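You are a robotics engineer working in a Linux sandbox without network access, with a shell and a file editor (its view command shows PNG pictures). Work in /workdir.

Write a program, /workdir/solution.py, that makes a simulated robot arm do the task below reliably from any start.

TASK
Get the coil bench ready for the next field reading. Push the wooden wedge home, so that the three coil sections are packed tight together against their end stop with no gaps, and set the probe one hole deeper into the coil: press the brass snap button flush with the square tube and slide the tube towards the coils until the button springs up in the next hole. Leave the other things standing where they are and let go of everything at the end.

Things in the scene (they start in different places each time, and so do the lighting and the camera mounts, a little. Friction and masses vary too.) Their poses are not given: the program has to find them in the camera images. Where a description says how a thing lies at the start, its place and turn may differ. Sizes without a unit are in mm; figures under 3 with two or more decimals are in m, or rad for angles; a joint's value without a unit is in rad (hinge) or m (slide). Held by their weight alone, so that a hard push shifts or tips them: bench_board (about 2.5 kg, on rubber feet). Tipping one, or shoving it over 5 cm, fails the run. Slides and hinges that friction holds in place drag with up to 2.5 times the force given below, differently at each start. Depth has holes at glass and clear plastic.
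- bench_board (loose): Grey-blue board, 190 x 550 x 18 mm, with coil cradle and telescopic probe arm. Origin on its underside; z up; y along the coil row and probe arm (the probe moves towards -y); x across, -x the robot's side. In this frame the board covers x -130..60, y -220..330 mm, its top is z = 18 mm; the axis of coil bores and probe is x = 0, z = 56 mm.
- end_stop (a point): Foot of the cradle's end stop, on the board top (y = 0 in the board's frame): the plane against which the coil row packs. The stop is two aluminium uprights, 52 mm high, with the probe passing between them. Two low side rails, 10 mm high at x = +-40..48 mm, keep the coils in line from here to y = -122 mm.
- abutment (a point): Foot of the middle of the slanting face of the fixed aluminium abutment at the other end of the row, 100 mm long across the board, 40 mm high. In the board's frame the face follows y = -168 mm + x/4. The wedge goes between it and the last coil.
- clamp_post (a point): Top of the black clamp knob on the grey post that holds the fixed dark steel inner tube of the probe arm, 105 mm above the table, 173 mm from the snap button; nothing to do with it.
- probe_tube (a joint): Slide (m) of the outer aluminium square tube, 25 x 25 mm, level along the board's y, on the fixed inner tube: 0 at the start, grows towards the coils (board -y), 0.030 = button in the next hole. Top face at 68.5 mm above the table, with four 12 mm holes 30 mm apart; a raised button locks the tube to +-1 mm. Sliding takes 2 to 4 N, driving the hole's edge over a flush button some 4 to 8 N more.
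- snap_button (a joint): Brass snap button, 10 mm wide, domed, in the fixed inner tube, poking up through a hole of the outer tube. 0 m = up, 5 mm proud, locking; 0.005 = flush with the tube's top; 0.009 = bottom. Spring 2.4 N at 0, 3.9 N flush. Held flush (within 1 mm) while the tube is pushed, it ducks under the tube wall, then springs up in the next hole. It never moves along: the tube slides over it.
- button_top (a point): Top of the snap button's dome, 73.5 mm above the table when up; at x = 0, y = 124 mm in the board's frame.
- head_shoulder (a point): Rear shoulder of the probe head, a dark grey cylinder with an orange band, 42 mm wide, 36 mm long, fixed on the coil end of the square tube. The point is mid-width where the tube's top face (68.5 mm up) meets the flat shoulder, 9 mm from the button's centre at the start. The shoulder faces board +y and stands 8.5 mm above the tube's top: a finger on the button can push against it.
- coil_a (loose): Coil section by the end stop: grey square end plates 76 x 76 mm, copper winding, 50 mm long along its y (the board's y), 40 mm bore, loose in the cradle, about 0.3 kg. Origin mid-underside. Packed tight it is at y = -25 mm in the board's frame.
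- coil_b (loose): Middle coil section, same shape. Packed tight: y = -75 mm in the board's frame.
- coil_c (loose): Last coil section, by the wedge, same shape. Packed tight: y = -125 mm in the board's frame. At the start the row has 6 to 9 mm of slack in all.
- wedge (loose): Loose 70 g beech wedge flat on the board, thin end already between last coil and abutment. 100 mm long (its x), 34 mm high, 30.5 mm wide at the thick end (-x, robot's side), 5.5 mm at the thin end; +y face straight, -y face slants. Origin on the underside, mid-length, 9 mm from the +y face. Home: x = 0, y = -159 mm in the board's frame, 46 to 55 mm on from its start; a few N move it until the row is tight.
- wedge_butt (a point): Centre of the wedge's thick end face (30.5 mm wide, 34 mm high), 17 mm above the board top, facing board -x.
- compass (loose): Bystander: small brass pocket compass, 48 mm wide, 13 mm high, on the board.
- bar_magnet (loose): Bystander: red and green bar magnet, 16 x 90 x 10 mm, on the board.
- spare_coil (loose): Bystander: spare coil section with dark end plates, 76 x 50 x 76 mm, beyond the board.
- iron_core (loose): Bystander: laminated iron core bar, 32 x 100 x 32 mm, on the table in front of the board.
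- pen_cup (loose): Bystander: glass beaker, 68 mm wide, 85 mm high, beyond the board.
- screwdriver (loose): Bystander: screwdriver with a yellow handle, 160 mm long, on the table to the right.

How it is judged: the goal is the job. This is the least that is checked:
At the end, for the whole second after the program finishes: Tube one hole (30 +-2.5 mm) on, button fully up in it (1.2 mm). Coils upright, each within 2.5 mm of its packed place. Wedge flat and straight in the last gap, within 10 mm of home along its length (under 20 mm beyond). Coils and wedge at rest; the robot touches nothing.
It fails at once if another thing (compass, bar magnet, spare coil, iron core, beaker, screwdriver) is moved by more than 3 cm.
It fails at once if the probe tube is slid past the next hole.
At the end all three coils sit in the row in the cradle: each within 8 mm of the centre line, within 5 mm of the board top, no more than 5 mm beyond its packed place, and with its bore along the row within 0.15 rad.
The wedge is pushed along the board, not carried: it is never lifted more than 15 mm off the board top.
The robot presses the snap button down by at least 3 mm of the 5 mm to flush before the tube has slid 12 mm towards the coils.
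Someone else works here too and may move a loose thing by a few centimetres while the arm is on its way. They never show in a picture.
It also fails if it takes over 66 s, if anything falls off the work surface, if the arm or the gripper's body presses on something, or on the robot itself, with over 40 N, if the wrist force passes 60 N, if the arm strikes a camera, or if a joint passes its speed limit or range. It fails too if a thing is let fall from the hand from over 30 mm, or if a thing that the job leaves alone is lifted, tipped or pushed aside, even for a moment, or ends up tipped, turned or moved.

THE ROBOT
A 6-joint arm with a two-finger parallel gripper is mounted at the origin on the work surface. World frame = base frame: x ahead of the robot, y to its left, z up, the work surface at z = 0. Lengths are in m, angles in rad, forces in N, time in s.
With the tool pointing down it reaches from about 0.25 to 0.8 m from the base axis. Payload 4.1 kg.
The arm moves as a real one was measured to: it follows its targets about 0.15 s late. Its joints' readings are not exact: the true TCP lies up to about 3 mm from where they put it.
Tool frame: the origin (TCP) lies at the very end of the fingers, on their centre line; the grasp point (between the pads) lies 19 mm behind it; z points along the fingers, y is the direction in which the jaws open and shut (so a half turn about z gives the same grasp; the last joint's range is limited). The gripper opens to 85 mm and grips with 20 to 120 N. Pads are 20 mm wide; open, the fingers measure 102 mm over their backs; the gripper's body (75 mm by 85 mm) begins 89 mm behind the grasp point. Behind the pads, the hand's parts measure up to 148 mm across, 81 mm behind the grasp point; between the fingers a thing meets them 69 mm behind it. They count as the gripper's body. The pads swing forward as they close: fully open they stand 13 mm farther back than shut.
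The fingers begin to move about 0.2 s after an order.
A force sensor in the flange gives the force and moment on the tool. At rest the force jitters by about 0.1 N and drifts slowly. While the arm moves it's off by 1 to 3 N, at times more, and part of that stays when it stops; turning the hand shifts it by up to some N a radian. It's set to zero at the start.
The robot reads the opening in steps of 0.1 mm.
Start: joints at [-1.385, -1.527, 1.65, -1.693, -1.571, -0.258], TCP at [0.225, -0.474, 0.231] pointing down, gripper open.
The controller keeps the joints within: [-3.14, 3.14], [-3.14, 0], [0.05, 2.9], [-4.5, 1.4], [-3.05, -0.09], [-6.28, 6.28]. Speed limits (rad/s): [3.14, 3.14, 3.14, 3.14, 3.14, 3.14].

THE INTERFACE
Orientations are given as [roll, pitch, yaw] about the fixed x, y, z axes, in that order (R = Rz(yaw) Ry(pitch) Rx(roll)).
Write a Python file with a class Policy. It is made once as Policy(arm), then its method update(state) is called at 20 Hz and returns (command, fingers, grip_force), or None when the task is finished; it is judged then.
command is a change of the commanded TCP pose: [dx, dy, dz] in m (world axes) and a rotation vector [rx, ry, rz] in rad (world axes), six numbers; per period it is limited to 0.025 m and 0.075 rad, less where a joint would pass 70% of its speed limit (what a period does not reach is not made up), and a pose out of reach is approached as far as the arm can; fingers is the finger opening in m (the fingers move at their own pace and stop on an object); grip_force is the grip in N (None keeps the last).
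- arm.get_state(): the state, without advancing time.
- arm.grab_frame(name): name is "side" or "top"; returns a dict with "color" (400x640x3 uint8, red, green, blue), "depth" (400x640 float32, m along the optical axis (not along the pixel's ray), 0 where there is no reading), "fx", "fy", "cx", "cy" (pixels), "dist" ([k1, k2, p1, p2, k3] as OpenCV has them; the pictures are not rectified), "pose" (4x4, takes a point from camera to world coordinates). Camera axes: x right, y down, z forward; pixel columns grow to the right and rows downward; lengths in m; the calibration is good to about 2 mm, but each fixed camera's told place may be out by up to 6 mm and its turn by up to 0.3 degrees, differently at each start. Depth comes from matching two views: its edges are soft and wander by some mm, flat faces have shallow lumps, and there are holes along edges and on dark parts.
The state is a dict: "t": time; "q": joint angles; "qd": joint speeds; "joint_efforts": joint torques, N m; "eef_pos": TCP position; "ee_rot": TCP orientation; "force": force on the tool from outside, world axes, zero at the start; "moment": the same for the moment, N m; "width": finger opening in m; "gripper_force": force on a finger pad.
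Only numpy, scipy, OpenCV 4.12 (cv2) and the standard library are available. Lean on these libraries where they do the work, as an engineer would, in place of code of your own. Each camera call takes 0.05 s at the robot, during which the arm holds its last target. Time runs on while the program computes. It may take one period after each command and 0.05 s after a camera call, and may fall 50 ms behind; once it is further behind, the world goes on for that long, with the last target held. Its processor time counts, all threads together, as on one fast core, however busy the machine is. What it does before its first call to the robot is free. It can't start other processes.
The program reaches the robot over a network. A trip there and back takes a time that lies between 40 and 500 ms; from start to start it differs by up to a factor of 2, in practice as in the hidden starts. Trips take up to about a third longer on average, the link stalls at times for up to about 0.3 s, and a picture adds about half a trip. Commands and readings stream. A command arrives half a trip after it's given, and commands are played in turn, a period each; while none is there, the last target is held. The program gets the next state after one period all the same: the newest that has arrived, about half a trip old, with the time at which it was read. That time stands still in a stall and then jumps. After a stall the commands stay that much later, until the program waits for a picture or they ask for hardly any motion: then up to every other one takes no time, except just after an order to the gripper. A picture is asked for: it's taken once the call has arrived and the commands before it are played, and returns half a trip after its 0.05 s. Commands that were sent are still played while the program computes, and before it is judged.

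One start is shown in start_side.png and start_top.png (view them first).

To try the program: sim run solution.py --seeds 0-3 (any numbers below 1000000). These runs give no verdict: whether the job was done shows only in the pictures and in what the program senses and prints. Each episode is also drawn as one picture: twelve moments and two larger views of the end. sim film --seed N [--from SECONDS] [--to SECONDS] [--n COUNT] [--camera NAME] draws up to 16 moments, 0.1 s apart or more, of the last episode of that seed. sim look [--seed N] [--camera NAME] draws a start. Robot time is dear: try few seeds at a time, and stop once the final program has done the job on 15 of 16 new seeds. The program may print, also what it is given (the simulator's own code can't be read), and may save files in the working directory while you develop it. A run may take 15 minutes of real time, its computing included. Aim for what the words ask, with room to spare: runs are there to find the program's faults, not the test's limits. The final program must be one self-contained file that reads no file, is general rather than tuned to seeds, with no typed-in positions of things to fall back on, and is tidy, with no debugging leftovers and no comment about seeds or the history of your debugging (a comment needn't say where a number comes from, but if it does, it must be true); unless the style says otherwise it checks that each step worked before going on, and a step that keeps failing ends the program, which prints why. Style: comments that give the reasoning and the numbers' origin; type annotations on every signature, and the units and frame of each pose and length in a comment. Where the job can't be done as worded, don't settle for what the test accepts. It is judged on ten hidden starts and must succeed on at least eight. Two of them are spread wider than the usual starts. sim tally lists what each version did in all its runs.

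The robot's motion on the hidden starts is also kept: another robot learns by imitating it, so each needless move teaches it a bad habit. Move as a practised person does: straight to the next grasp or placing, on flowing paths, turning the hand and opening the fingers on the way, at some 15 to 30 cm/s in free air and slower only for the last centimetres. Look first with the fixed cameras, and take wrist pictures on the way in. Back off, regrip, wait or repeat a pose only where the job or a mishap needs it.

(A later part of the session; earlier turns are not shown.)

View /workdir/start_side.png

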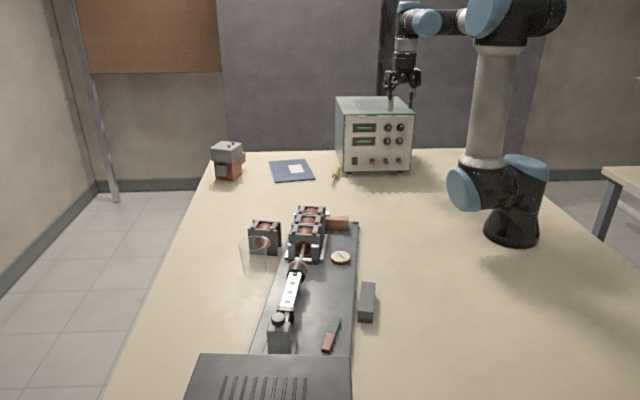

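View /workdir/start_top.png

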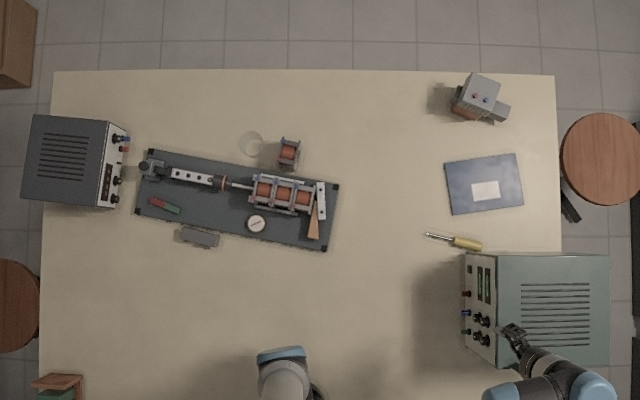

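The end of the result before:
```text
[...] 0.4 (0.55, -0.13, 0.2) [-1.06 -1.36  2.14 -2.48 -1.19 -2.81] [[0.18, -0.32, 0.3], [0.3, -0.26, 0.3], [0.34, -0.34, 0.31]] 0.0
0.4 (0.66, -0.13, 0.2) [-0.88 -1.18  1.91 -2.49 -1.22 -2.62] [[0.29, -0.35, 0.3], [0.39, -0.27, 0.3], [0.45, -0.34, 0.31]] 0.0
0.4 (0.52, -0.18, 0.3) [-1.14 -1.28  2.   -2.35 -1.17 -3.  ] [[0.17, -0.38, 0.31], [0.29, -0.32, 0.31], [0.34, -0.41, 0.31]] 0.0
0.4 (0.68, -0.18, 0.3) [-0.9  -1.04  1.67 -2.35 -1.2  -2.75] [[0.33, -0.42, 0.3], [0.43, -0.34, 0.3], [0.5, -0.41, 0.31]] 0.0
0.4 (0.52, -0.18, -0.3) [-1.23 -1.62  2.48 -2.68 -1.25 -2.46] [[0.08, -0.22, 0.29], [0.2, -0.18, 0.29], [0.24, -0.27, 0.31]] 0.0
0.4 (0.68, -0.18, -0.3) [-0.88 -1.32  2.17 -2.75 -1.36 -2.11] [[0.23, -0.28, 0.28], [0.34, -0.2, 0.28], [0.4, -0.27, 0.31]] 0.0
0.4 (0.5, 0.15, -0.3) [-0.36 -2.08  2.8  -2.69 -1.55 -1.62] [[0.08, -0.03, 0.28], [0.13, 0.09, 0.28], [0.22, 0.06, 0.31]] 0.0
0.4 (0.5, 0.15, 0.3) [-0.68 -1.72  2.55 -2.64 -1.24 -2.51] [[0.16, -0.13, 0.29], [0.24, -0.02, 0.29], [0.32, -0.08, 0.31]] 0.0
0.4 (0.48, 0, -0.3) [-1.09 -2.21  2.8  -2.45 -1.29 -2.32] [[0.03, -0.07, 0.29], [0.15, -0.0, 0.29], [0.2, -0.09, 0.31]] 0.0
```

```bash
cd /workdir; cat > solution.py <<'E'
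"""Coil bench: push the wedge home, then set the probe one hole deeper.

Both jobs are done with the shut fingertips. The top camera finds the board, the
wedge and the tube; the wrist force tells when each push is complete.

Units are m, rad, N and s. Frames:
  world  the robot's base frame.
  board  origin on the board's underside below the end stop, y along the probe arm,
         x away from the robot, z up (so board z = world z).
  tool   origin at the fingertips (TCP), z along the fingers, y along the jaws' travel.
"""
from __future__ import annotations

from collections.abc import Generator, Sequence
from dataclasses import dataclass
from typing import Any

import cv2
import numpy as np
from numpy.typing import ArrayLike
from scipy.interpolate import BPoly, make_interp_spline
from scipy.ndimage import gaussian_filter1d
from scipy.optimize import least_squares
from scipy.spatial.transform import Rotation, Slerp

MM = 0.001  # m
PERIOD = 0.05  # s, one command
X, Y, Z = np.eye(3)

# ---- The bench, from the task's description (m, board frame) ----
WEDGE_TOP = 52 * MM  # z: 34 mm wedge on the 18 mm board
BUTT_HOME = -50 * MM  # x of the wedge's thick end when the row is tight
BUTT_WIDTH = 30.5 * MM
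WEDGE_SLOPE = 0.25  # dy/dx of the abutment and of the wedge's slanting face
TUBE_TOP = 68.5 * MM  # z
TUBE_WIDTH = 25 * MM
BUTTON_Y = 124 * MM
BUTTON_PROUD = 5 * MM
SHOULDER_Y = 115 * MM  # the probe head's shoulder before the tube has slid
HOLE_PITCH = 30 * MM
HOLE_RADIUS = 6 * MM
# Rough relief for the coarse search: (x0, x1, y0, y1, top z) of the board, the probe
# arm, the clamp post, the abutment and the coil row.
RELIEF = MM * np.array([(-130, 60, -220, 330, 18), (-12, 12, 80, 290, 68),
                        (-20, 20, 270, 315, 95), (-50, 50, -190, -150, 58),
                        (-38, 38, -154, 0, 94)])

# ---- The robot ----
PAD_HALF = 10 * MM  # half a pad's width, along tool x
GRIP = 100.0  # N, so that the shut fingers act as one stiff peg
STIFFNESS = 15e3  # N/m, measured by pressing the fingertips on the tube
TRAVEL_SPEED = 0.28  # m/s in free air
TURN_SPEED = 1.2  # rad/s, under the interface's limit of 1.5
RAMP_TIME = 0.35  # s to get up to speed, and again to stop
BUMP = 25.0  # N: a free move that meets this has hit something
# In contact the target never runs further than this ahead of the measured TCP (m).
# Times STIFFNESS it is under 40 N, however late the link delivers the readings.
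MAX_LEAD = 2.5 * MM
TRIES = 3

Motion = Generator[None, None, None]  # sets a new target, then yields for one period


class StepFailed(Exception):
    """A step cannot be completed; the message says why."""


# --------------------------------------------------------------------------- vision
@dataclass(frozen=True)
class Board:
    """The board's pose in the world frame: x and y in m, yaw in rad."""

    x: float
    y: float
    yaw: float

    @property
    def axes(self) -> np.ndarray:
        """3x3 rotation from board axes to world axes."""
        return Rotation.from_euler("z", self.yaw).as_matrix()

    def to_world(self, points: ArrayLike) -> np.ndarray:
        """Points (m) from the board frame to the world frame."""
        return np.asarray(points) @ self.axes.T + (self.x, self.y, 0.0)

    def from_world(self, points: ArrayLike) -> np.ndarray:
        """Points (m) from the world frame to the board frame."""
        return (np.asarray(points) - (self.x, self.y, 0.0)) @ self.axes


class Picture:
    """A frame of the top camera. `pose` (4x4, m) takes camera to world coordinates."""

    def __init__(self, frame: dict[str, Any], pose: np.ndarray) -> None:
        self.color = frame["color"].astype(np.float32)
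        self.grey = cv2.cvtColor(self.color, cv2.COLOR_RGB2GRAY)
        self.depth = frame["depth"]
        self.matrix = np.array([[frame["fx"], 0.0, frame["cx"]],
                                [0.0, frame["fy"], frame["cy"]], [0.0, 0.0, 1.0]])
        self.dist = np.asarray(frame["dist"], float)
        self.pose = np.array(pose, float)

    def cloud(self, step: int) -> np.ndarray:
        """Every step-th depth reading as a point (N x 3, m, world frame)."""
        rows, cols = step * np.array(np.nonzero(self.depth[::step, ::step] > 0))
        pixels = np.c_[cols, rows].astype(float)[:, None]
        rays = cv2.undistortPoints(pixels, self.matrix, self.dist)[:, 0]
        points = np.c_[rays, np.ones(len(rays))] * self.depth[rows, cols, None]
        return points @ self.pose[:3, :3].T + self.pose[:3, 3]

    def to_camera(self, points: np.ndarray) -> np.ndarray:
        """Points (m) from the world frame to the camera frame."""
        return (points - self.pose[:3, 3]) @ self.pose[:3, :3]

    def sample(self, image: np.ndarray, points: np.ndarray,
               method: int = cv2.INTER_CUBIC) -> np.ndarray:
        """Values of `image` at a grid of points (rows x cols x 3, m, world frame)."""
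        pixels, _ = cv2.projectPoints(self.to_camera(points).reshape(-1, 3), np.zeros(3),
                                      np.zeros(3), self.matrix, self.dist)
        pixels = pixels.reshape(*points.shape[:2], 2).astype(np.float32)
        return cv2.remap(image, pixels, None, method)

    def sees(self, points: np.ndarray) -> np.ndarray:
        """Mask of the grid's points (m, world frame) that have nothing in front."""
        depth = self.sample(self.depth, points, cv2.INTER_NEAREST)
        # 25 mm is well above the depth's lumps and bias; a hole hides nothing.
        return (depth == 0) | (depth > self.to_camera(points)[..., 2] - 25 * MM)

    def level(self) -> None:
        """Turn the told pose so that the table comes out level.

        A tilt error of 0.3 degrees shifts everything by 6 mm from 1.2 m up.
        """
        points = self.cloud(4)
        points = points[np.abs(points[:, 2]) < 20 * MM]
        terms = np.c_[points[:, :2], np.ones(len(points))]
        table = np.ones(len(points), bool)
        for band in (10 * MM, 6 * MM, 5 * MM, 5 * MM):  # narrowing sheds the board
            plane = np.linalg.lstsq(terms[table], points[table, 2], rcond=None)[0]
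            table = np.abs(terms @ plane - points[:, 2]) < band
        turn = Rotation.from_rotvec([-plane[1], plane[0], 0.0])
        self.pose[:3, :3] = turn.as_matrix() @ self.pose[:3, :3]


def plane_grid(xs: np.ndarray, ys: np.ndarray, z: float) -> np.ndarray:
    """A level grid of points (m, in the arguments' frame): rows are x, columns y."""
    x, y = np.meshgrid(xs, ys, indexing="ij")
    return np.dstack([x, y, np.full_like(x, z)])


def best_match(image: np.ndarray, template: np.ndarray) -> tuple[float, np.ndarray]:
    """The best normalised correlation, and the (row, column) of the template there."""
    scores = cv2.matchTemplate(image.astype(np.float32), template.astype(np.float32),
                               cv2.TM_CCOEFF_NORMED)
    _, score, _, (col, row) = cv2.minMaxLoc(scores)
    return score, np.array([row, col])


class BoardFinder:
    """Finds the board: roughly by its relief in depth, then by its edges in colour."""

    CELL = 8 * MM  # of the height map: about as much as depth edges wander
    CORNER = np.array([0.0, -0.8])  # m, world x and y of the height map's first cell
    SHAPE = (140, 200)  # cells: the table in front of the robot
    HALF = 48  # cells from a template's middle to its rim: holds the turned board

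    def __init__(self) -> None:
        span = np.arange(-self.HALF, self.HALF + 1) * self.CELL
        cells = plane_grid(span, span, 0.0)
        # The board's -x side faces the robot, so 45 degrees either way covers it.
        self.templates = [(yaw, self._template(Board(0.0, 0.0, yaw).from_world(cells)))
                          for yaw in np.linspace(-0.8, 0.8, 41)]
        # Stations on the four top edges (m, board frame) and their outward normals.
        # They avoid the corners, and the abutment where it meets the far edge.
        sides = [((-130, -200, 18), (-130, 310, 18), -X), ((60, -140, 18), (60, 310, 18), X),
                 ((-110, -220, 18), (40, -220, 18), -Y), ((-110, 330, 18), (40, 330, 18), Y)]
        self.stations = MM * np.vstack([np.linspace(a, b, 30) for a, b, _ in sides])
        self.normals = np.repeat([normal for _, _, normal in sides], 30, axis=0)

    @staticmethod
    def _template(cells: np.ndarray) -> np.ndarray:
        """Relief at `cells` (m, board frame), scaled so that a perfect match gives 1."""
        x, y = cells[..., 0], cells[..., 1]
        height = np.zeros(x.shape, np.float32)
        for x0, x1, y0, y1, top in RELIEF:
            height[(x > x0) & (x < x1) & (y > y0) & (y < y1)] = top
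        with_rim = cv2.dilate(height, np.ones((5, 5), np.uint8)) > 0
        height[with_rim] -= height[with_rim].mean()
        return height / np.sum(height**2)

    def find(self, picture: Picture) -> Board | None:
        """The board's pose, or None if the picture does not show it clearly."""
        score, board = self._search(picture)
        if score < 0.4:
            return None
        for reach in (16 * MM, 5 * MM):
            board, support = self._fit_edges(picture, board, reach)
        return board if support > 0.35 else None

    def _search(self, picture: Picture) -> tuple[float, Board]:
        """The best match of the relief and its pose, good to about a cell."""
        points = picture.cloud(2)
        cell = np.round((points[:, :2] - self.CORNER) / self.CELL).astype(int)
        # The bench is 105 mm high at most: the arm and the instruments are left out.
        keep = ((cell >= 0).all(1) & (cell < self.SHAPE).all(1)
                & (points[:, 2] > -20 * MM) & (points[:, 2] < 115 * MM))
        heights = np.zeros(self.SHAPE, np.float32)
        heights[tuple(cell[keep].T)] = points[keep, 2]
        found = []
        for yaw, template in self.templates:
            scores = cv2.matchTemplate(heights, template, cv2.TM_CCORR)
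            _, score, _, (col, row) = cv2.minMaxLoc(scores)
            x, y = self.CORNER + (np.array([row, col]) + self.HALF) * self.CELL
            found.append((score, x, y, yaw))
        score, *pose = max(found)
        return score, Board(*pose)

    def _fit_edges(self, picture: Picture, board: Board, reach: float) -> tuple[Board, float]:
        """Fit to the dark-to-light steps within `reach` (m) of the expected edges.

        Returns the pose and the share of all stations that agree with it to 2.5 mm.
        """
        offsets = np.arange(-reach, reach + 1e-6, 0.5 * MM)
        lines = board.to_world(self.stations[:, None] + offsets[:, None] * self.normals[:, None])
        # In log brightness an edge is as strong in shadow as in full light.
        brightness = np.log(np.maximum(picture.sample(picture.grey, lines), 0.0) + 20.0)
        steepest = gaussian_filter1d(brightness, 2.5, order=1, axis=1).argmax(1)
        seen = picture.sees(lines).all(1)
        if seen.sum() < 3:
            return board, 0.0
        edges = lines[np.arange(len(lines)), steepest]

        def misfit(pose: np.ndarray) -> np.ndarray:
            gaps = Board(*pose).from_world(edges) - self.stations
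            return np.sum(gaps * self.normals, axis=1)[seen]

        fit = least_squares(misfit, [board.x, board.y, board.yaw], loss="cauchy",
                            f_scale=reach / 3)
        return Board(*fit.x), np.sum(np.abs(fit.fun) < 2.5 * MM) / len(lines)


def find_butt(picture: Picture, board: Board) -> np.ndarray | None:
    """Middle of the wedge's thick end (x, y in m, board frame), or None."""
    grid = plane_grid(MM * np.arange(-160, 0), MM * np.arange(-230, -115), WEDGE_TOP)
    red, green, blue = np.moveaxis(picture.sample(picture.color, board.to_world(grid)), -1, 0)
    # Beech is far warmer than the table and the metal, and less red than the copper.
    warmth = (red - blue) / (red + blue + 1.0)
    beech = np.clip((warmth - 0.14) / 0.06, 0.0, 1.0) * (green - blue > 0.25 * (red - blue))
    # The thick end's last 22 mm, which stay in view even when the wedge is home.
    shape = plane_grid(MM * np.arange(-8, 23), MM * np.arange(-22, 23), 0.0)
    x, y = shape[..., 0], shape[..., 1]
    outline = (x >= 0) & (y < BUTT_WIDTH / 2) & (y > WEDGE_SLOPE * x - BUTT_WIDTH / 2)
    score, cell = best_match(beech, outline)
    if score < 0.5:
        return None
    butt = (grid[tuple(cell)] - shape[0, 0])[:2]
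    # Hue is blurred over a few pixels; the step in brightness places the end better.
    xs = butt[0] + MM * np.arange(-6.0, 6.1, 0.25)
    strip = board.to_world(plane_grid(xs, butt[1] + MM * np.arange(-12, 13), WEDGE_TOP))
    profile = picture.sample(picture.color, strip)[..., 0].mean(1)
    return np.array([xs[gaussian_filter1d(profile, 4, order=1).argmax()], butt[1]])


def find_slide(picture: Picture, board: Board) -> float | None:
    """How far the tube has slid towards the coils (m along board -y), or None."""
    grid = plane_grid(MM * np.arange(-20, 21), MM * np.arange(50, 252, 0.5), TUBE_TOP)
    image = picture.sample(picture.grey, board.to_world(grid))
    # A bright strip with four darker holes. Its two ends tell one hole from the next:
    # in the pictures it runs from the shoulder to a dark cap 115 mm behind that.
    shape = plane_grid(MM * np.arange(-16, 17), MM * np.arange(100, 242, 0.5), TUBE_TOP)
    x, y = shape[..., 0], shape[..., 1]
    bright = (np.abs(x) < TUBE_WIDTH / 2) & (y > SHOULDER_Y) & (y < SHOULDER_Y + 115 * MM)
    for hole in range(4):
        bright &= np.hypot(x, y - BUTTON_Y - hole * HOLE_PITCH) > HOLE_RADIUS
    score, cell = best_match(np.log(np.maximum(image, 0.0) + 20.0), bright)
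    return shape[0, 0, 1] - grid[tuple(cell)][1] if score > 0.45 else None


# --------------------------------------------------------------------------- the job
class Policy:
    """Runs the job as a generator that moves a TCP target, one period per yield."""

    def __init__(self, arm: Any) -> None:
        cv2.setNumThreads(1)  # all threads' time is charged, so more gain nothing
        self.finder = BoardFinder()  # built before the first robot call, which is free
        self.arm = arm
        self.state = arm.get_state()
        self.target = np.array(self.state["eef_pos"], float)  # m, world frame
        self.attitude = Rotation.from_euler("xyz", self.state["ee_rot"])  # tool to world
        self.opening = min(float(self.state["width"]), 85 * MM)  # m
        self.forces = [np.array(self.state["force"])]  # N, world axes, one a period
        self.tare = np.zeros(3)  # N, world axes
        frame = arm.grab_frame("top")
        self.picture = Picture(frame, frame["pose"])
        self.picture.level()
        self.board = self.finder.find(self.picture)
        self.job = self._job()

    def update(self, state: dict[str, Any]) -> tuple[np.ndarray, float, float] | None:
        """One period: the target's change (m, rad, world axes), opening (m), grip (N)."""
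        self.state = state
        self.forces.append(np.array(state["force"]))
        target, attitude = self.target, self.attitude
        try:
            next(self.job)
        except StopIteration:
            return None
        except StepFailed as failure:
            print(f"Stopped: {failure}.")
            return None
        turn = (self.attitude * attitude.inv()).as_rotvec()
        return np.r_[self.target - target, turn], self.opening, GRIP

    def _job(self) -> Motion:
        """The wedge comes first: it is nearer, and it lines the bores up for the probe."""
        if self.board is None:
            self._look()
        yield from self._pack_coils()
        yield from self._set_probe()
        print("Done: the wedge is home and the probe is locked one hole deeper.")

    # ---- sensing
    def _tip(self) -> np.ndarray:
        """The measured TCP (m, board frame)."""
        return self.board.from_world(self.state["eef_pos"])

    def _aim(self) -> np.ndarray:
        """The commanded TCP (m, board frame)."""
        return self.board.from_world(self.target)

    def _force(self) -> np.ndarray:
        """The force on the tool since the last tare (N, board axes)."""
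        return (self.forces[-1] - self.tare) @ self.board.axes

    def _zero_force(self) -> None:
        """Tare just before a contact: travel and turning shift the sensor by some N."""
        self.tare = np.median(self.forces[-5:], axis=0)

    def _look(self) -> None:
        """Take a new picture and find the board in it: it may have been moved."""
        for _ in range(TRIES):
            frame = self.arm.grab_frame("top")
            self.state = self.arm.get_state()  # as old as the picture
            self.picture = Picture(frame, self.picture.pose)
            board = self.finder.find(self.picture)
            if board is not None:
                self.board = board
                return
        raise StepFailed("the top camera cannot find the board")

    def _butt(self) -> np.ndarray:
        """The wedge's thick end in the latest picture (x, y in m, board frame)."""
        for _ in range(TRIES):
            butt = find_butt(self.picture, self.board)
            if butt is not None:
                return butt
            self._look()
        raise StepFailed("the top camera cannot find the wedge")

    def _slide(self) -> float:
        """The tube's slide in the latest picture (m along board -y)."""
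        for _ in range(TRIES):
            slide = find_slide(self.picture, self.board)
            if slide is not None:
                return slide
            self._look()
        raise StepFailed("the top camera cannot find the probe tube")

    # ---- moving
    def _move(self, points: Sequence[ArrayLike], attitude: Rotation | None = None,
              speed: float = TRAVEL_SPEED) -> Motion:
        """Follow the Bezier curve from the target over `points` (m, board frame).

        The hand turns to `attitude` (tool to world) on the way; `speed` (m/s) is the peak.
        """
        controls = np.vstack([self.target, self.board.to_world(points)])
        curve = BPoly(controls[:, None], [0.0, 1.0])(np.linspace(0.0, 1.0, 100))
        run = np.r_[0.0, np.cumsum(np.linalg.norm(np.diff(curve, axis=0), axis=1) + 1e-9)]
        path = make_interp_spline(run / run[-1], curve, k=1)
        end = self.attitude if attitude is None else attitude
        turning = Slerp([0.0, 1.0], Rotation.concatenate([self.attitude, end]))
        angle = (end * self.attitude.inv()).magnitude()
        # A steady speed, smoothed by a Hann window so that it starts and ends gently.
        cruise = int(np.ceil(max(run[-1] / speed, angle / TURN_SPEED) / PERIOD))
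        ramp = np.hanning(round(RAMP_TIME / PERIOD) + 2)[1:-1]
        progress = np.cumsum(np.convolve(np.ones(cruise), ramp))
        limit = BUMP + np.linalg.norm(self.forces[-1])  # N; it may start in contact
        for share in progress / progress[-1]:
            if np.linalg.norm(self.forces[-1]) > limit:
                self.target = np.array(self.state["eef_pos"])
                yield
                raise StepFailed("the hand ran into something")
            self.target, self.attitude = path(share), turning(share)
            yield

    def _feed(self, velocity: np.ndarray, lead: float = MAX_LEAD) -> None:
        """Advance the target by one period of `velocity` (m/s, board axes).

        It stops `lead` (m) ahead of the measured TCP, which bounds the force.
        """
        speed = np.linalg.norm(velocity)
        direction = self.board.axes @ velocity / speed
        room = lead - (self.target - self.state["eef_pos"]) @ direction
        self.target = self.target + direction * np.clip(room, 0.0, speed * PERIOD)

    # ---- the wedge
    def _pack_coils(self) -> Motion:
        """Push the wedge until the row is tight, and check that it is home."""
        yield from self._reach_wedge()
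        for _ in range(TRIES):
            tight = yield from self._tighten_wedge()
            yield from self._move([self._tip() - 2 * MM * X])
            self._look()
            short = BUTT_HOME - self._butt()[0]
            if short < (3 * MM if tight else 1.5 * MM):
                return
        raise StepFailed(f"the wedge sticks {short / MM:.0f} mm short of home")

    def _wedge_attitude(self) -> Rotation:
        """Tool to world: jaws along the row, the hand leaning back towards the robot."""
        camera = self.board.from_world(self.picture.pose[:3, 3])
        lean = 0.4 + np.arctan2(BUTT_HOME - camera[0], camera[2])
        return Rotation.from_euler("xyz", [np.pi, -lean, self.board.yaw])

    def _nose(self) -> float:
        """How far the fingertips' leading edge is ahead of the TCP (m, board x)."""
        return PAD_HALF * self.attitude.apply(X) @ self.board.axes[:, 0]

    def _reach_wedge(self) -> Motion:
        x, y = self._butt()
        start = self.target
        rise = self.board.from_world(start + (0.0, 0.06, 0.06))
        for _ in self._move([rise, (x - 45 * MM, y, 0.2), (x - 35 * MM, y, 75 * MM)],
                            self._wedge_attitude()):
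            if np.linalg.norm(self.target - start) > 50 * MM:
                self.opening = 0.0
            yield
        self._look()
        x, y = self._butt()
        behind = np.array([x - self._nose() - 10 * MM, y - 2 * MM, 31 * MM])
        yield from self._move([behind + MM * np.array([-15, -4, 4]), behind], self._wedge_attitude(), 0.15)
        along = X + 0.3 * Y
        end = behind + along * (BUTT_HOME - 10 * MM - self._nose() - behind[0])
        for n, _ in enumerate(self._move([end], speed=0.045)):
            if n == 8:
                self._zero_force()
            yield
        self._look()

    def _tighten_wedge(self) -> Generator[None, None, bool]:
        along = X + 0.3 * Y
        home = self._tip()[0] + BUTT_HOME - self._butt()[0]
        loads = []
        for _ in range(200):
            left = home - self._tip()[0]
            loads.append(-self._force()[0])
            if left < 2.5 * MM and loads[-1] > max(7.0, np.median(loads[-12:]) + 3.0):
                return True
            if left < -3 * MM or loads[-1] > BUMP:
                break
            self._feed(along * (0.015 if home - self._aim()[0] > 4 * MM else 0.005), 5 * MM)
            yield
        return False

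    # ---- the probe
    def _set_probe(self) -> Motion:
        zero = self._slide()
        slide = 0.0
        attitude = Rotation.from_euler("xyz", [np.pi, 0.0, self.board.yaw + np.pi / 2])
        y = SHOULDER_Y + PAD_HALF + 4.5 * MM - zero
        aim = self._aim()
        yield from self._move([aim + MM * np.array([-40, 0, 60]), (-0.09, -0.08, 0.18), (0, y, 0.16), (0, y, 86 * MM)], attitude)
        board = self.board
        self._look()
        self.board = board
        yield from self._press_button()
        yield from self._push_tube()
        tip = self._tip()
        yield from self._move([tip + MM * np.array([0, 8, 50]), tip + MM * np.array([-140, 8, 80])])
        self._look()
        print(zero, self._slide())

    def _press_button(self) -> Generator[None, None, bool]:
        touch = None
        for n in range(200):
            if n <= 6:
                self._zero_force()
            load = self._force()[2]
            if load > 1.5 and touch is None:
                touch = self._tip()[2]
            if load > 8.0:
                return True
            near = touch is not None and self._aim()[2] < touch - BUTTON_PROUD
            self._feed(-0.008 * Z, 0.8 * MM if near else MAX_LEAD)
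            yield

    def _push_tube(self) -> Generator[None, None, bool]:
        lock = SHOULDER_Y + PAD_HALF - HOLE_PITCH - MM
        loads = []
        for n in range(300):
            left = self._tip()[1] - lock
            force = self._force()
            loads.append(force[1])
            if left < 7 * MM and force[1] > np.median(loads) + 5.0:
                return True
            if left < -7 * MM or force[1] > 30:
                break
            ahead = self._aim()[1] - lock
            self._feed(-Y * np.interp(ahead / MM, [4, 9, 24, 30], [0.005, 0.025, 0.025, 0.012]), 8 * MM)
            self.target = self.target + Z * 0.06 * (force[2] - 12.0) / STIFFNESS
            yield
        return False
E
cat > dbg_tail.py <<'E'

import pickle as _pk, sys as _sys
_P=Policy
class _Arm:
    def __init__(s,a): s.a=a; s.fr=[]
    def get_state(s): return s.a.get_state()
    def grab_frame(s,n):
        f=s.a.grab_frame(n); s.fr.append([f,s.a.get_state(),None]); return f
class Policy(_P):
    def __init__(s,arm):
        s.log=[]; super().__init__(_Arm(arm)); s._note()
    def _note(s):
        b=s.board; s.arm.fr[-1][2]=(b.x,b.y,b.yaw); s.arm.fr[-1].append(s.picture.pose.copy())
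    def _look(s,*a,**k):
        r=super()._look(*a,**k); s._note(); return r
    def update(s,st):
        r=super().update(st)
        g=s.job;names=[]
        while g is not None and hasattr(g,'gi_code'): names.append(g.gi_code.co_name); g=g.gi_yieldfrom
        s.log.append((names,st,s._aim(),s._tip(),s._force()))
        if r is None:
            side=s.arm.a.grab_frame('side')
            n='data/r_%d.pkl'%int(s.arm.fr[0][0]['color'].sum()); _pk.dump((s.log,s.arm.fr,side),open('/workdir/'+n,'wb')); print(n)
        return r
E
cat > go.sh <<'E'
cat solution.py dbg_tail.py $2 > dbg.py; sim run dbg.py --seeds $1 > log; grep -v -e printed: -e drawn -e data/r_ log | sed 's/peaks (.*): //'
python3 - <<'F'
import re,os
for blk in open('log').read().split('seed ')[1:]:
    m=re.search(r'data/r_\d+.pkl',blk)
    if m: os.rename(m[0],'data/run%s.pkl'%blk.split(':')[0])
F
E
cat > tr.py <<'E'
import pickle,sys,numpy as np
step=int(sys.argv[2])
for sd in sys.argv[3:]:
    log,fr,_=pickle.load(open(f'data/run{sd}.pkl','rb'));print('seed',sd)
    for key in sys.argv[1].split(','):
        ax={'_tighten_wedge':0,'_reach_wedge':0,'_drive_wedge':0,'_press_button':2,'_push_tube':1}[key]
        L=[l for l in log if key in l[0]];i=[id(l) for l in log].index(id(L[-1]));L+=log[i+1:i+7]
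        print(key,round(L[0][1]['t'],1),round(L[-1][1]['t'],1),' '.join('%.1f:%.1f'%(l[3][ax]*1e3,l[4][ax]) for l in L[::step]), 'F',L[-12][4].round(1))
E
sh go.sh 6-9; python3 tr.py _tighten_wedge,_press_button,_push_tube 2 6 7 8 9
```

```text
seed 6: ran (16.57 s, 0.38 s of it while the program computed)
  {'wrist_N': 19.4, 'joint_speed': 0.34}
    0.0 0.0315
    Done: the wedge is home and the probe is locked one hole deeper.
seed 7: ran (24.34 s, 0.39 s of it while the program computed)
  {'wrist_N': 23.3, 'joint_speed': 0.37}
    Stopped: the wedge sticks 76 mm short of home.
seed 8: ran (16.73 s, 0.38 s of it while the program computed)
  {'wrist_N': 16.86, 'joint_speed': 0.37}
    0.0 0.032
    Done: the wedge is home and the probe is locked one hole deeper.
seed 9: ran (11.5 s, 0.37 s of it while the program computed)
  {'wrist_N': 17.45, 'joint_speed': 0.27}
    Stopped: the wedge sticks 4 mm short of home.
4 run
seed 6
_tighten_wedge 4.5 6.5 -69.8:-3.2 -69.3:-3.5 -68.8:-3.7 -67.6:-3.6 -66.2:-3.1 -64.7:-3.3 -63.2:-3.2 -61.7:-4.2 -60.5:-5.5 -59.0:-5.1 -58.0:-5.2 -57.4:-5.1 -56.9:-5.0 -56.3:-5.1 -55.9:-7.6 -55.6:-11.3 -55.4:-15.5 -55.5:-12.5 F [-4.9 -2.3  0.3]
_press_button 8.5 11.5 89.2:0.0 86.4:0.0 86.0:0.1 85.5:-0.1 84.8:0.0 84.0:-0.2 83.2:-0.3 82.5:-0.7 81.7:-0.4 80.8:-0.2 80.0:-0.2 79.2:-0.4 78.8:0.1 77.7:-0.6 77.1:-0.4 76.3:0.1 75.5:-0.0 74.8:1.1 74.1:2.3 73.3:2.6 72.6:2.7 71.8:3.0 71.1:3.4 70.3:3.3 69.9:6.4 69.9:7.1 69.8:8.7 69.8:9.8 69.8:10.3 F [-1.2  0.1  3.3]
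_push_tube 11.2 14.2 129.5:0.5 129.5:0.4 129.4:1.2 129.2:6.1 128.6:9.1 127.5:9.0 126.4:10.1 125.4:11.3 124.2:10.1 122.1:7.6 120.6:7.8 120.6:7.8 115.6:7.3 114.3:7.1 113.2:7.1 111.1:7.8 108.8:7.8 106.4:7.5 104.1:6.1 101.9:2.3 100.2:5.4 99.3:5.3 98.6:5.4 98.0:6.0 97.7:7.9 97.5:10.0 97.3:12.1 97.0:12.1 96.4:12.7 95.5:2.3 F [-4.3  7.  11.9]
seed 7
_tighten_wedge 6.2 22.6 -69.5:0.3 -68.9:-0.4 -68.4:-0.2 -67.3:0.2 -65.9:0.0 -64.4:0.1 -63.1:-0.3 -61.7:0.1 -60.0:0.2 -58.6:0.4 -57.0:-0.0 -55.5:0.0 -54.1:-0.1 -52.5:0.1 -51.0:0.4 -49.6:0.2 -48.0:0.1 -46.5:0.1 -45.0:-0.2 -43.6:-0.1 -42.2:0.1 -40.5:0.1 -39.0:0.2 -37.6:-2.6 -36.3:-5.2 -35.0:-14.6 -33.8:-16.7 -32.4:-16.6 -31.4:-16.7 -30.8:-16.4 -30.3:-17.0 -29.8:-16.8 -29.2:-16.7 -28.7:-16.5 -28.2:-16.7 -27.7:-16.3 -27.2:-16.1 -26.7:-15.9 -26.2:-16.3 -25.7:-16.2 -25.2:-16.3 -24.7:-16.3 -24.2:-16.3 -39.2:-1.1 -39.6:0.8 -39.6:0.5 -39.6:0.5 -37.7:-0.8 -37.6:-3.5 -37.1:-16.6 -36.4:-17.1 -34.9:-17.2 -33.9:-17.2 -33.1:-17.0 -32.2:-17.4 -30.9:-17.3 -29.8:-17.0 -28.9:-18.0 -27.7:-18.2 -26.7:-18.0 -25.5:-18.5 -24.6:-18.3 -23.5:-18.4 -22.3:-17.9 -21.3:-18.3 -20.2:-18.0 -19.2:-17.7 -18.1:-18.3 -17.0:-18.5 -15.9:-18.4 -14.9:-18.2 -13.8:-17.9 -12.7:-18.1 -11.6:-18.9 -10.6:-18.3 -9.5:-18.1 -8.4:-18.3 -7.3:-18.5 -6.2:-18.5 -5.2:-18.3 -4.2:-18.2 -3.0:-18.4 -2.0:-18.4 -1.1:-17.9 0.2:-18.3 1.3:-18.0 2.0:-18.7 2.6:-18.4 3.1:-18.5 3.6:-18.6 4.1:-18.6 4.6:-18.5 5.1:-18.8 5.6:-18.5 6.1:-18.4 6.7:-18.3 7.1:-18.4 7.7:-18.6 8.1:-18.4 8.7:-18.8 9.1:-18.4 -39.4:-13.8 -40.0:0.4 -39.6:0.3 -38.5:0.2 -37.4:-12.7 -36.6:-19.1 -34.9:-18.9 -33.5:-19.0 -31.9:-18.6 -30.5:-18.2 -29.2:-18.6 -27.5:-17.8 -26.1:-18.6 -24.7:-18.0 -23.2:-17.4 -21.8:-17.7 -20.3:-17.9 -18.8:-18.1 -17.4:-17.9 -16.0:-18.1 -14.5:-18.1 -13.2:-18.1 -11.6:-17.8 -10.2:-18.3 -8.8:-18.2 -7.4:-18.0 -5.9:-17.9 -4.4:-18.1 -3.0:-18.2 -1.5:-17.8 -0.0:-18.6 1.4:-17.5 2.4:-17.9 2.9:-18.1 3.5:-18.5 4.0:-18.3 4.5:-18.1 5.0:-18.3 5.5:-18.5 6.0:-17.9 6.5:-18.2 7.0:-18.2 7.5:-17.8 8.0:-17.9 8.5:-17.9 9.1:-18.2 9.6:-18.1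 10.0:-17.9 10.3:-17.7 F [-17.9  -7.2  11.2]
Traceback (most recent call last):
  File "/workdir/tr.py", line 7, in <module>
    L=[l for l in log if key in l[0]];i=[id(l) for l in log].index(id(L[-1]));L+=log[i+1:i+7]
                                                                      ~^^^^
IndexError: list index out of range
```

```bash
cd /workdir; python3 tr.py _tighten_wedge 2 8 9; cat > vw.py <<'E'
import pickle,sys
from solution import *
O=[]
for sd in sys.argv[1:]:
    log,fr,_=pickle.load(open(f'data/run{sd}.pkl','rb'));row=[]
    for k,(f,st,b,pose) in enumerate(fr):
        p=Picture(f,pose);B=Board(*b);bt=find_butt(p,B)
        print(sd,k,round(st['t'],1),(np.array(b)*1e3).round(1),None if bt is None else (bt*1e3).round(1),find_slide(p,B),(B.from_world(st['eef_pos'])*1e3).round(1))
        if k<4:
            im=np.clip(p.sample(p.color,B.to_world(plane_grid(np.arange(.0,-.22,-.0005),np.arange(-.06,-.26,-.0005),.052)))*1.4,0,255).astype(np.uint8)
            if bt is not None:cv2.circle(im,(int((-.06-bt[1])*2000),int(-bt[0]*2000)),3,(0,255,0),-1)
            row.append(im)
    O.append(np.hstack(row))
cv2.imwrite('pics/a.png',np.vstack(O)[...,::-1])
E
python3 vw.py 6 7 8 9
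```

View /workdir/pics/a.png

```text
seed 8
_tighten_wedge 4.9 6.7 -69.6:-2.3 -69.1:-2.9 -68.7:-2.9 -67.5:-3.4 -66.2:-3.0 -64.8:-4.4 -63.3:-4.2 -62.1:-3.9 -61.3:-4.4 -60.7:-4.0 -60.2:-4.3 -59.7:-4.1 -59.2:-4.3 -58.7:-4.2 -58.4:-9.5 -58.1:-15.6 -57.9:-13.8 F [-4.1 -2.5  0.4]
seed 9
_tighten_wedge 4.6 9.7 -69.7:-2.3 -69.2:-2.8 -68.8:-2.8 -67.6:-2.7 -66.2:-3.8 -64.7:-3.6 -63.4:-3.6 -62.5:-7.7 -62.2:-14.4 -61.8:-14.2 -61.3:-14.4 -60.8:-14.6 -60.3:-14.1 -59.8:-14.1 -59.3:-14.0 -58.8:-14.0 -58.3:-13.7 -57.8:-13.4 -57.4:-13.8 -56.9:-13.6 -56.4:-13.3 -55.9:-13.3 -64.0:-0.6 -64.4:0.4 -64.1:0.5 -63.6:0.2 -63.0:0.5 -62.6:-0.3 -62.2:-4.5 -64.1:0.5 -64.1:0.7 -63.9:0.7 -63.5:0.6 -63.0:0.6 -62.6:-2.1 -62.2:-6.3 -62.0:-10.9 -61.8:-15.7 -61.9:-13.7 F [0.5 0.2 0.1]
6 0 0.1 [ 595.5 -127.1  -47.1] [-104.5 -170. ] 0.0 [-353.4 -364.1  231.2]
6 1 2.2 [ 595.7 -127.1  -46.8] [-104.5 -170. ] 0.0 [-140.7 -170.2   78.8]
6 2 4.7 [ 595.7 -126.9  -47.1] [ -65.5 -161. ] 0.0 [ -69.8 -156.2   30.9]
6 3 6.7 [ 595.6 -126.9  -46.1] [ -50.8 -161. ] 0.0 [ -57.4 -152.1   30.8]
6 4 8.6 [ 595.3 -127.1  -47.3] [ -50.2 -165. ] None [ -0.5 128.6  89.2]
6 5 15.1 [ 595.6 -127.   -45.7] [ -50.8 -165. ] 0.0315 [-135.7  105.3  149.1]
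7 0 0.1 [ 527.6  139.  -106. ] [ -95. -170.] -0.0010000000000000009 [-235.5 -641.7  231.2]
7 1 2.8 [ 526.1  138.8 -112.4] [-145.2 -140. ] -0.0015000000000000013 [-128.  -171.2   78.1]
7 2 6.3 [ 526.   138.9 -114. ] [ -92.8 -170. ] -0.0015000000000000013 [ -69.5 -113.8   31.1]
7 3 11.2 [537.4 141.4 -85.5] [ -95.8 -172. ] -0.0010000000000000009 [ -39.2 -103.    30.5]
7 4 17.6 [577.8 154.9  -2.9] [ -95.8 -170. ] 0.0 [ -39.4 -102.7   30.2]
7 5 22.8 [616.6 171.7  77.5] [-126.5 -176. ] 0.0005000000000000004 [ -39.  -102.6   30. ]
8 0 0.1 [545.5  63.8 113.3] [-102.5 -172. ] 0.0005000000000000004 [-378.9 -498.2  231.2]
8 1 2.6 [545.5  64.  113. ] [-102.3 -171. ] 0.0005000000000000004 [-137.6 -172.3   75.5]
8 2 5.0 [545.3  63.7 112.6] [ -61.8 -163. ] 0.0005000000000000004 [ -69.6 -157.5   30.9]
8 3 7.0 [545.3  63.7 112.7] [ -50.5 -169. ] 0.0 [ -60.  -154.1   30.8]
8 4 8.9 [545.6  64.  111.9] [ -50. -165.] None [ -1.2 127.8  89.6]
8 5 15.2 [545.9  63.9 110.8] [ -50.2 -165. ] 0.032 [-136.7  104.8  149. ]
9 0 0.1 [663.9 -72.  109.3] [-102.8 -172. ] 0.0 [-479.8 -351.9  231.2]
9 1 2.4 [663.9 -72.2 108.7] [-102.5 -172. ] 0.0 [-138.8 -172.2   78.3]
9 2 4.8 [664.  -72.  109.2] [ -61.3 -167. ] 0.0 [ -69.7 -158.8   30.9]
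9 3 7.5 [668.8 -69.5 122.7] [ -53.5 -166. ] 0.0005000000000000004 [ -64.  -156.3   30.8]
9 4 8.7 [669.  -69.8 122.7] [ -53.5 -165. ] 0.0 [ -63.8 -155.5   30.7]
9 5 10.0 [669.  -69.5 123.8] [ -53.5 -165. ] 0.0 [ -63.9 -155.3   30.5]
```

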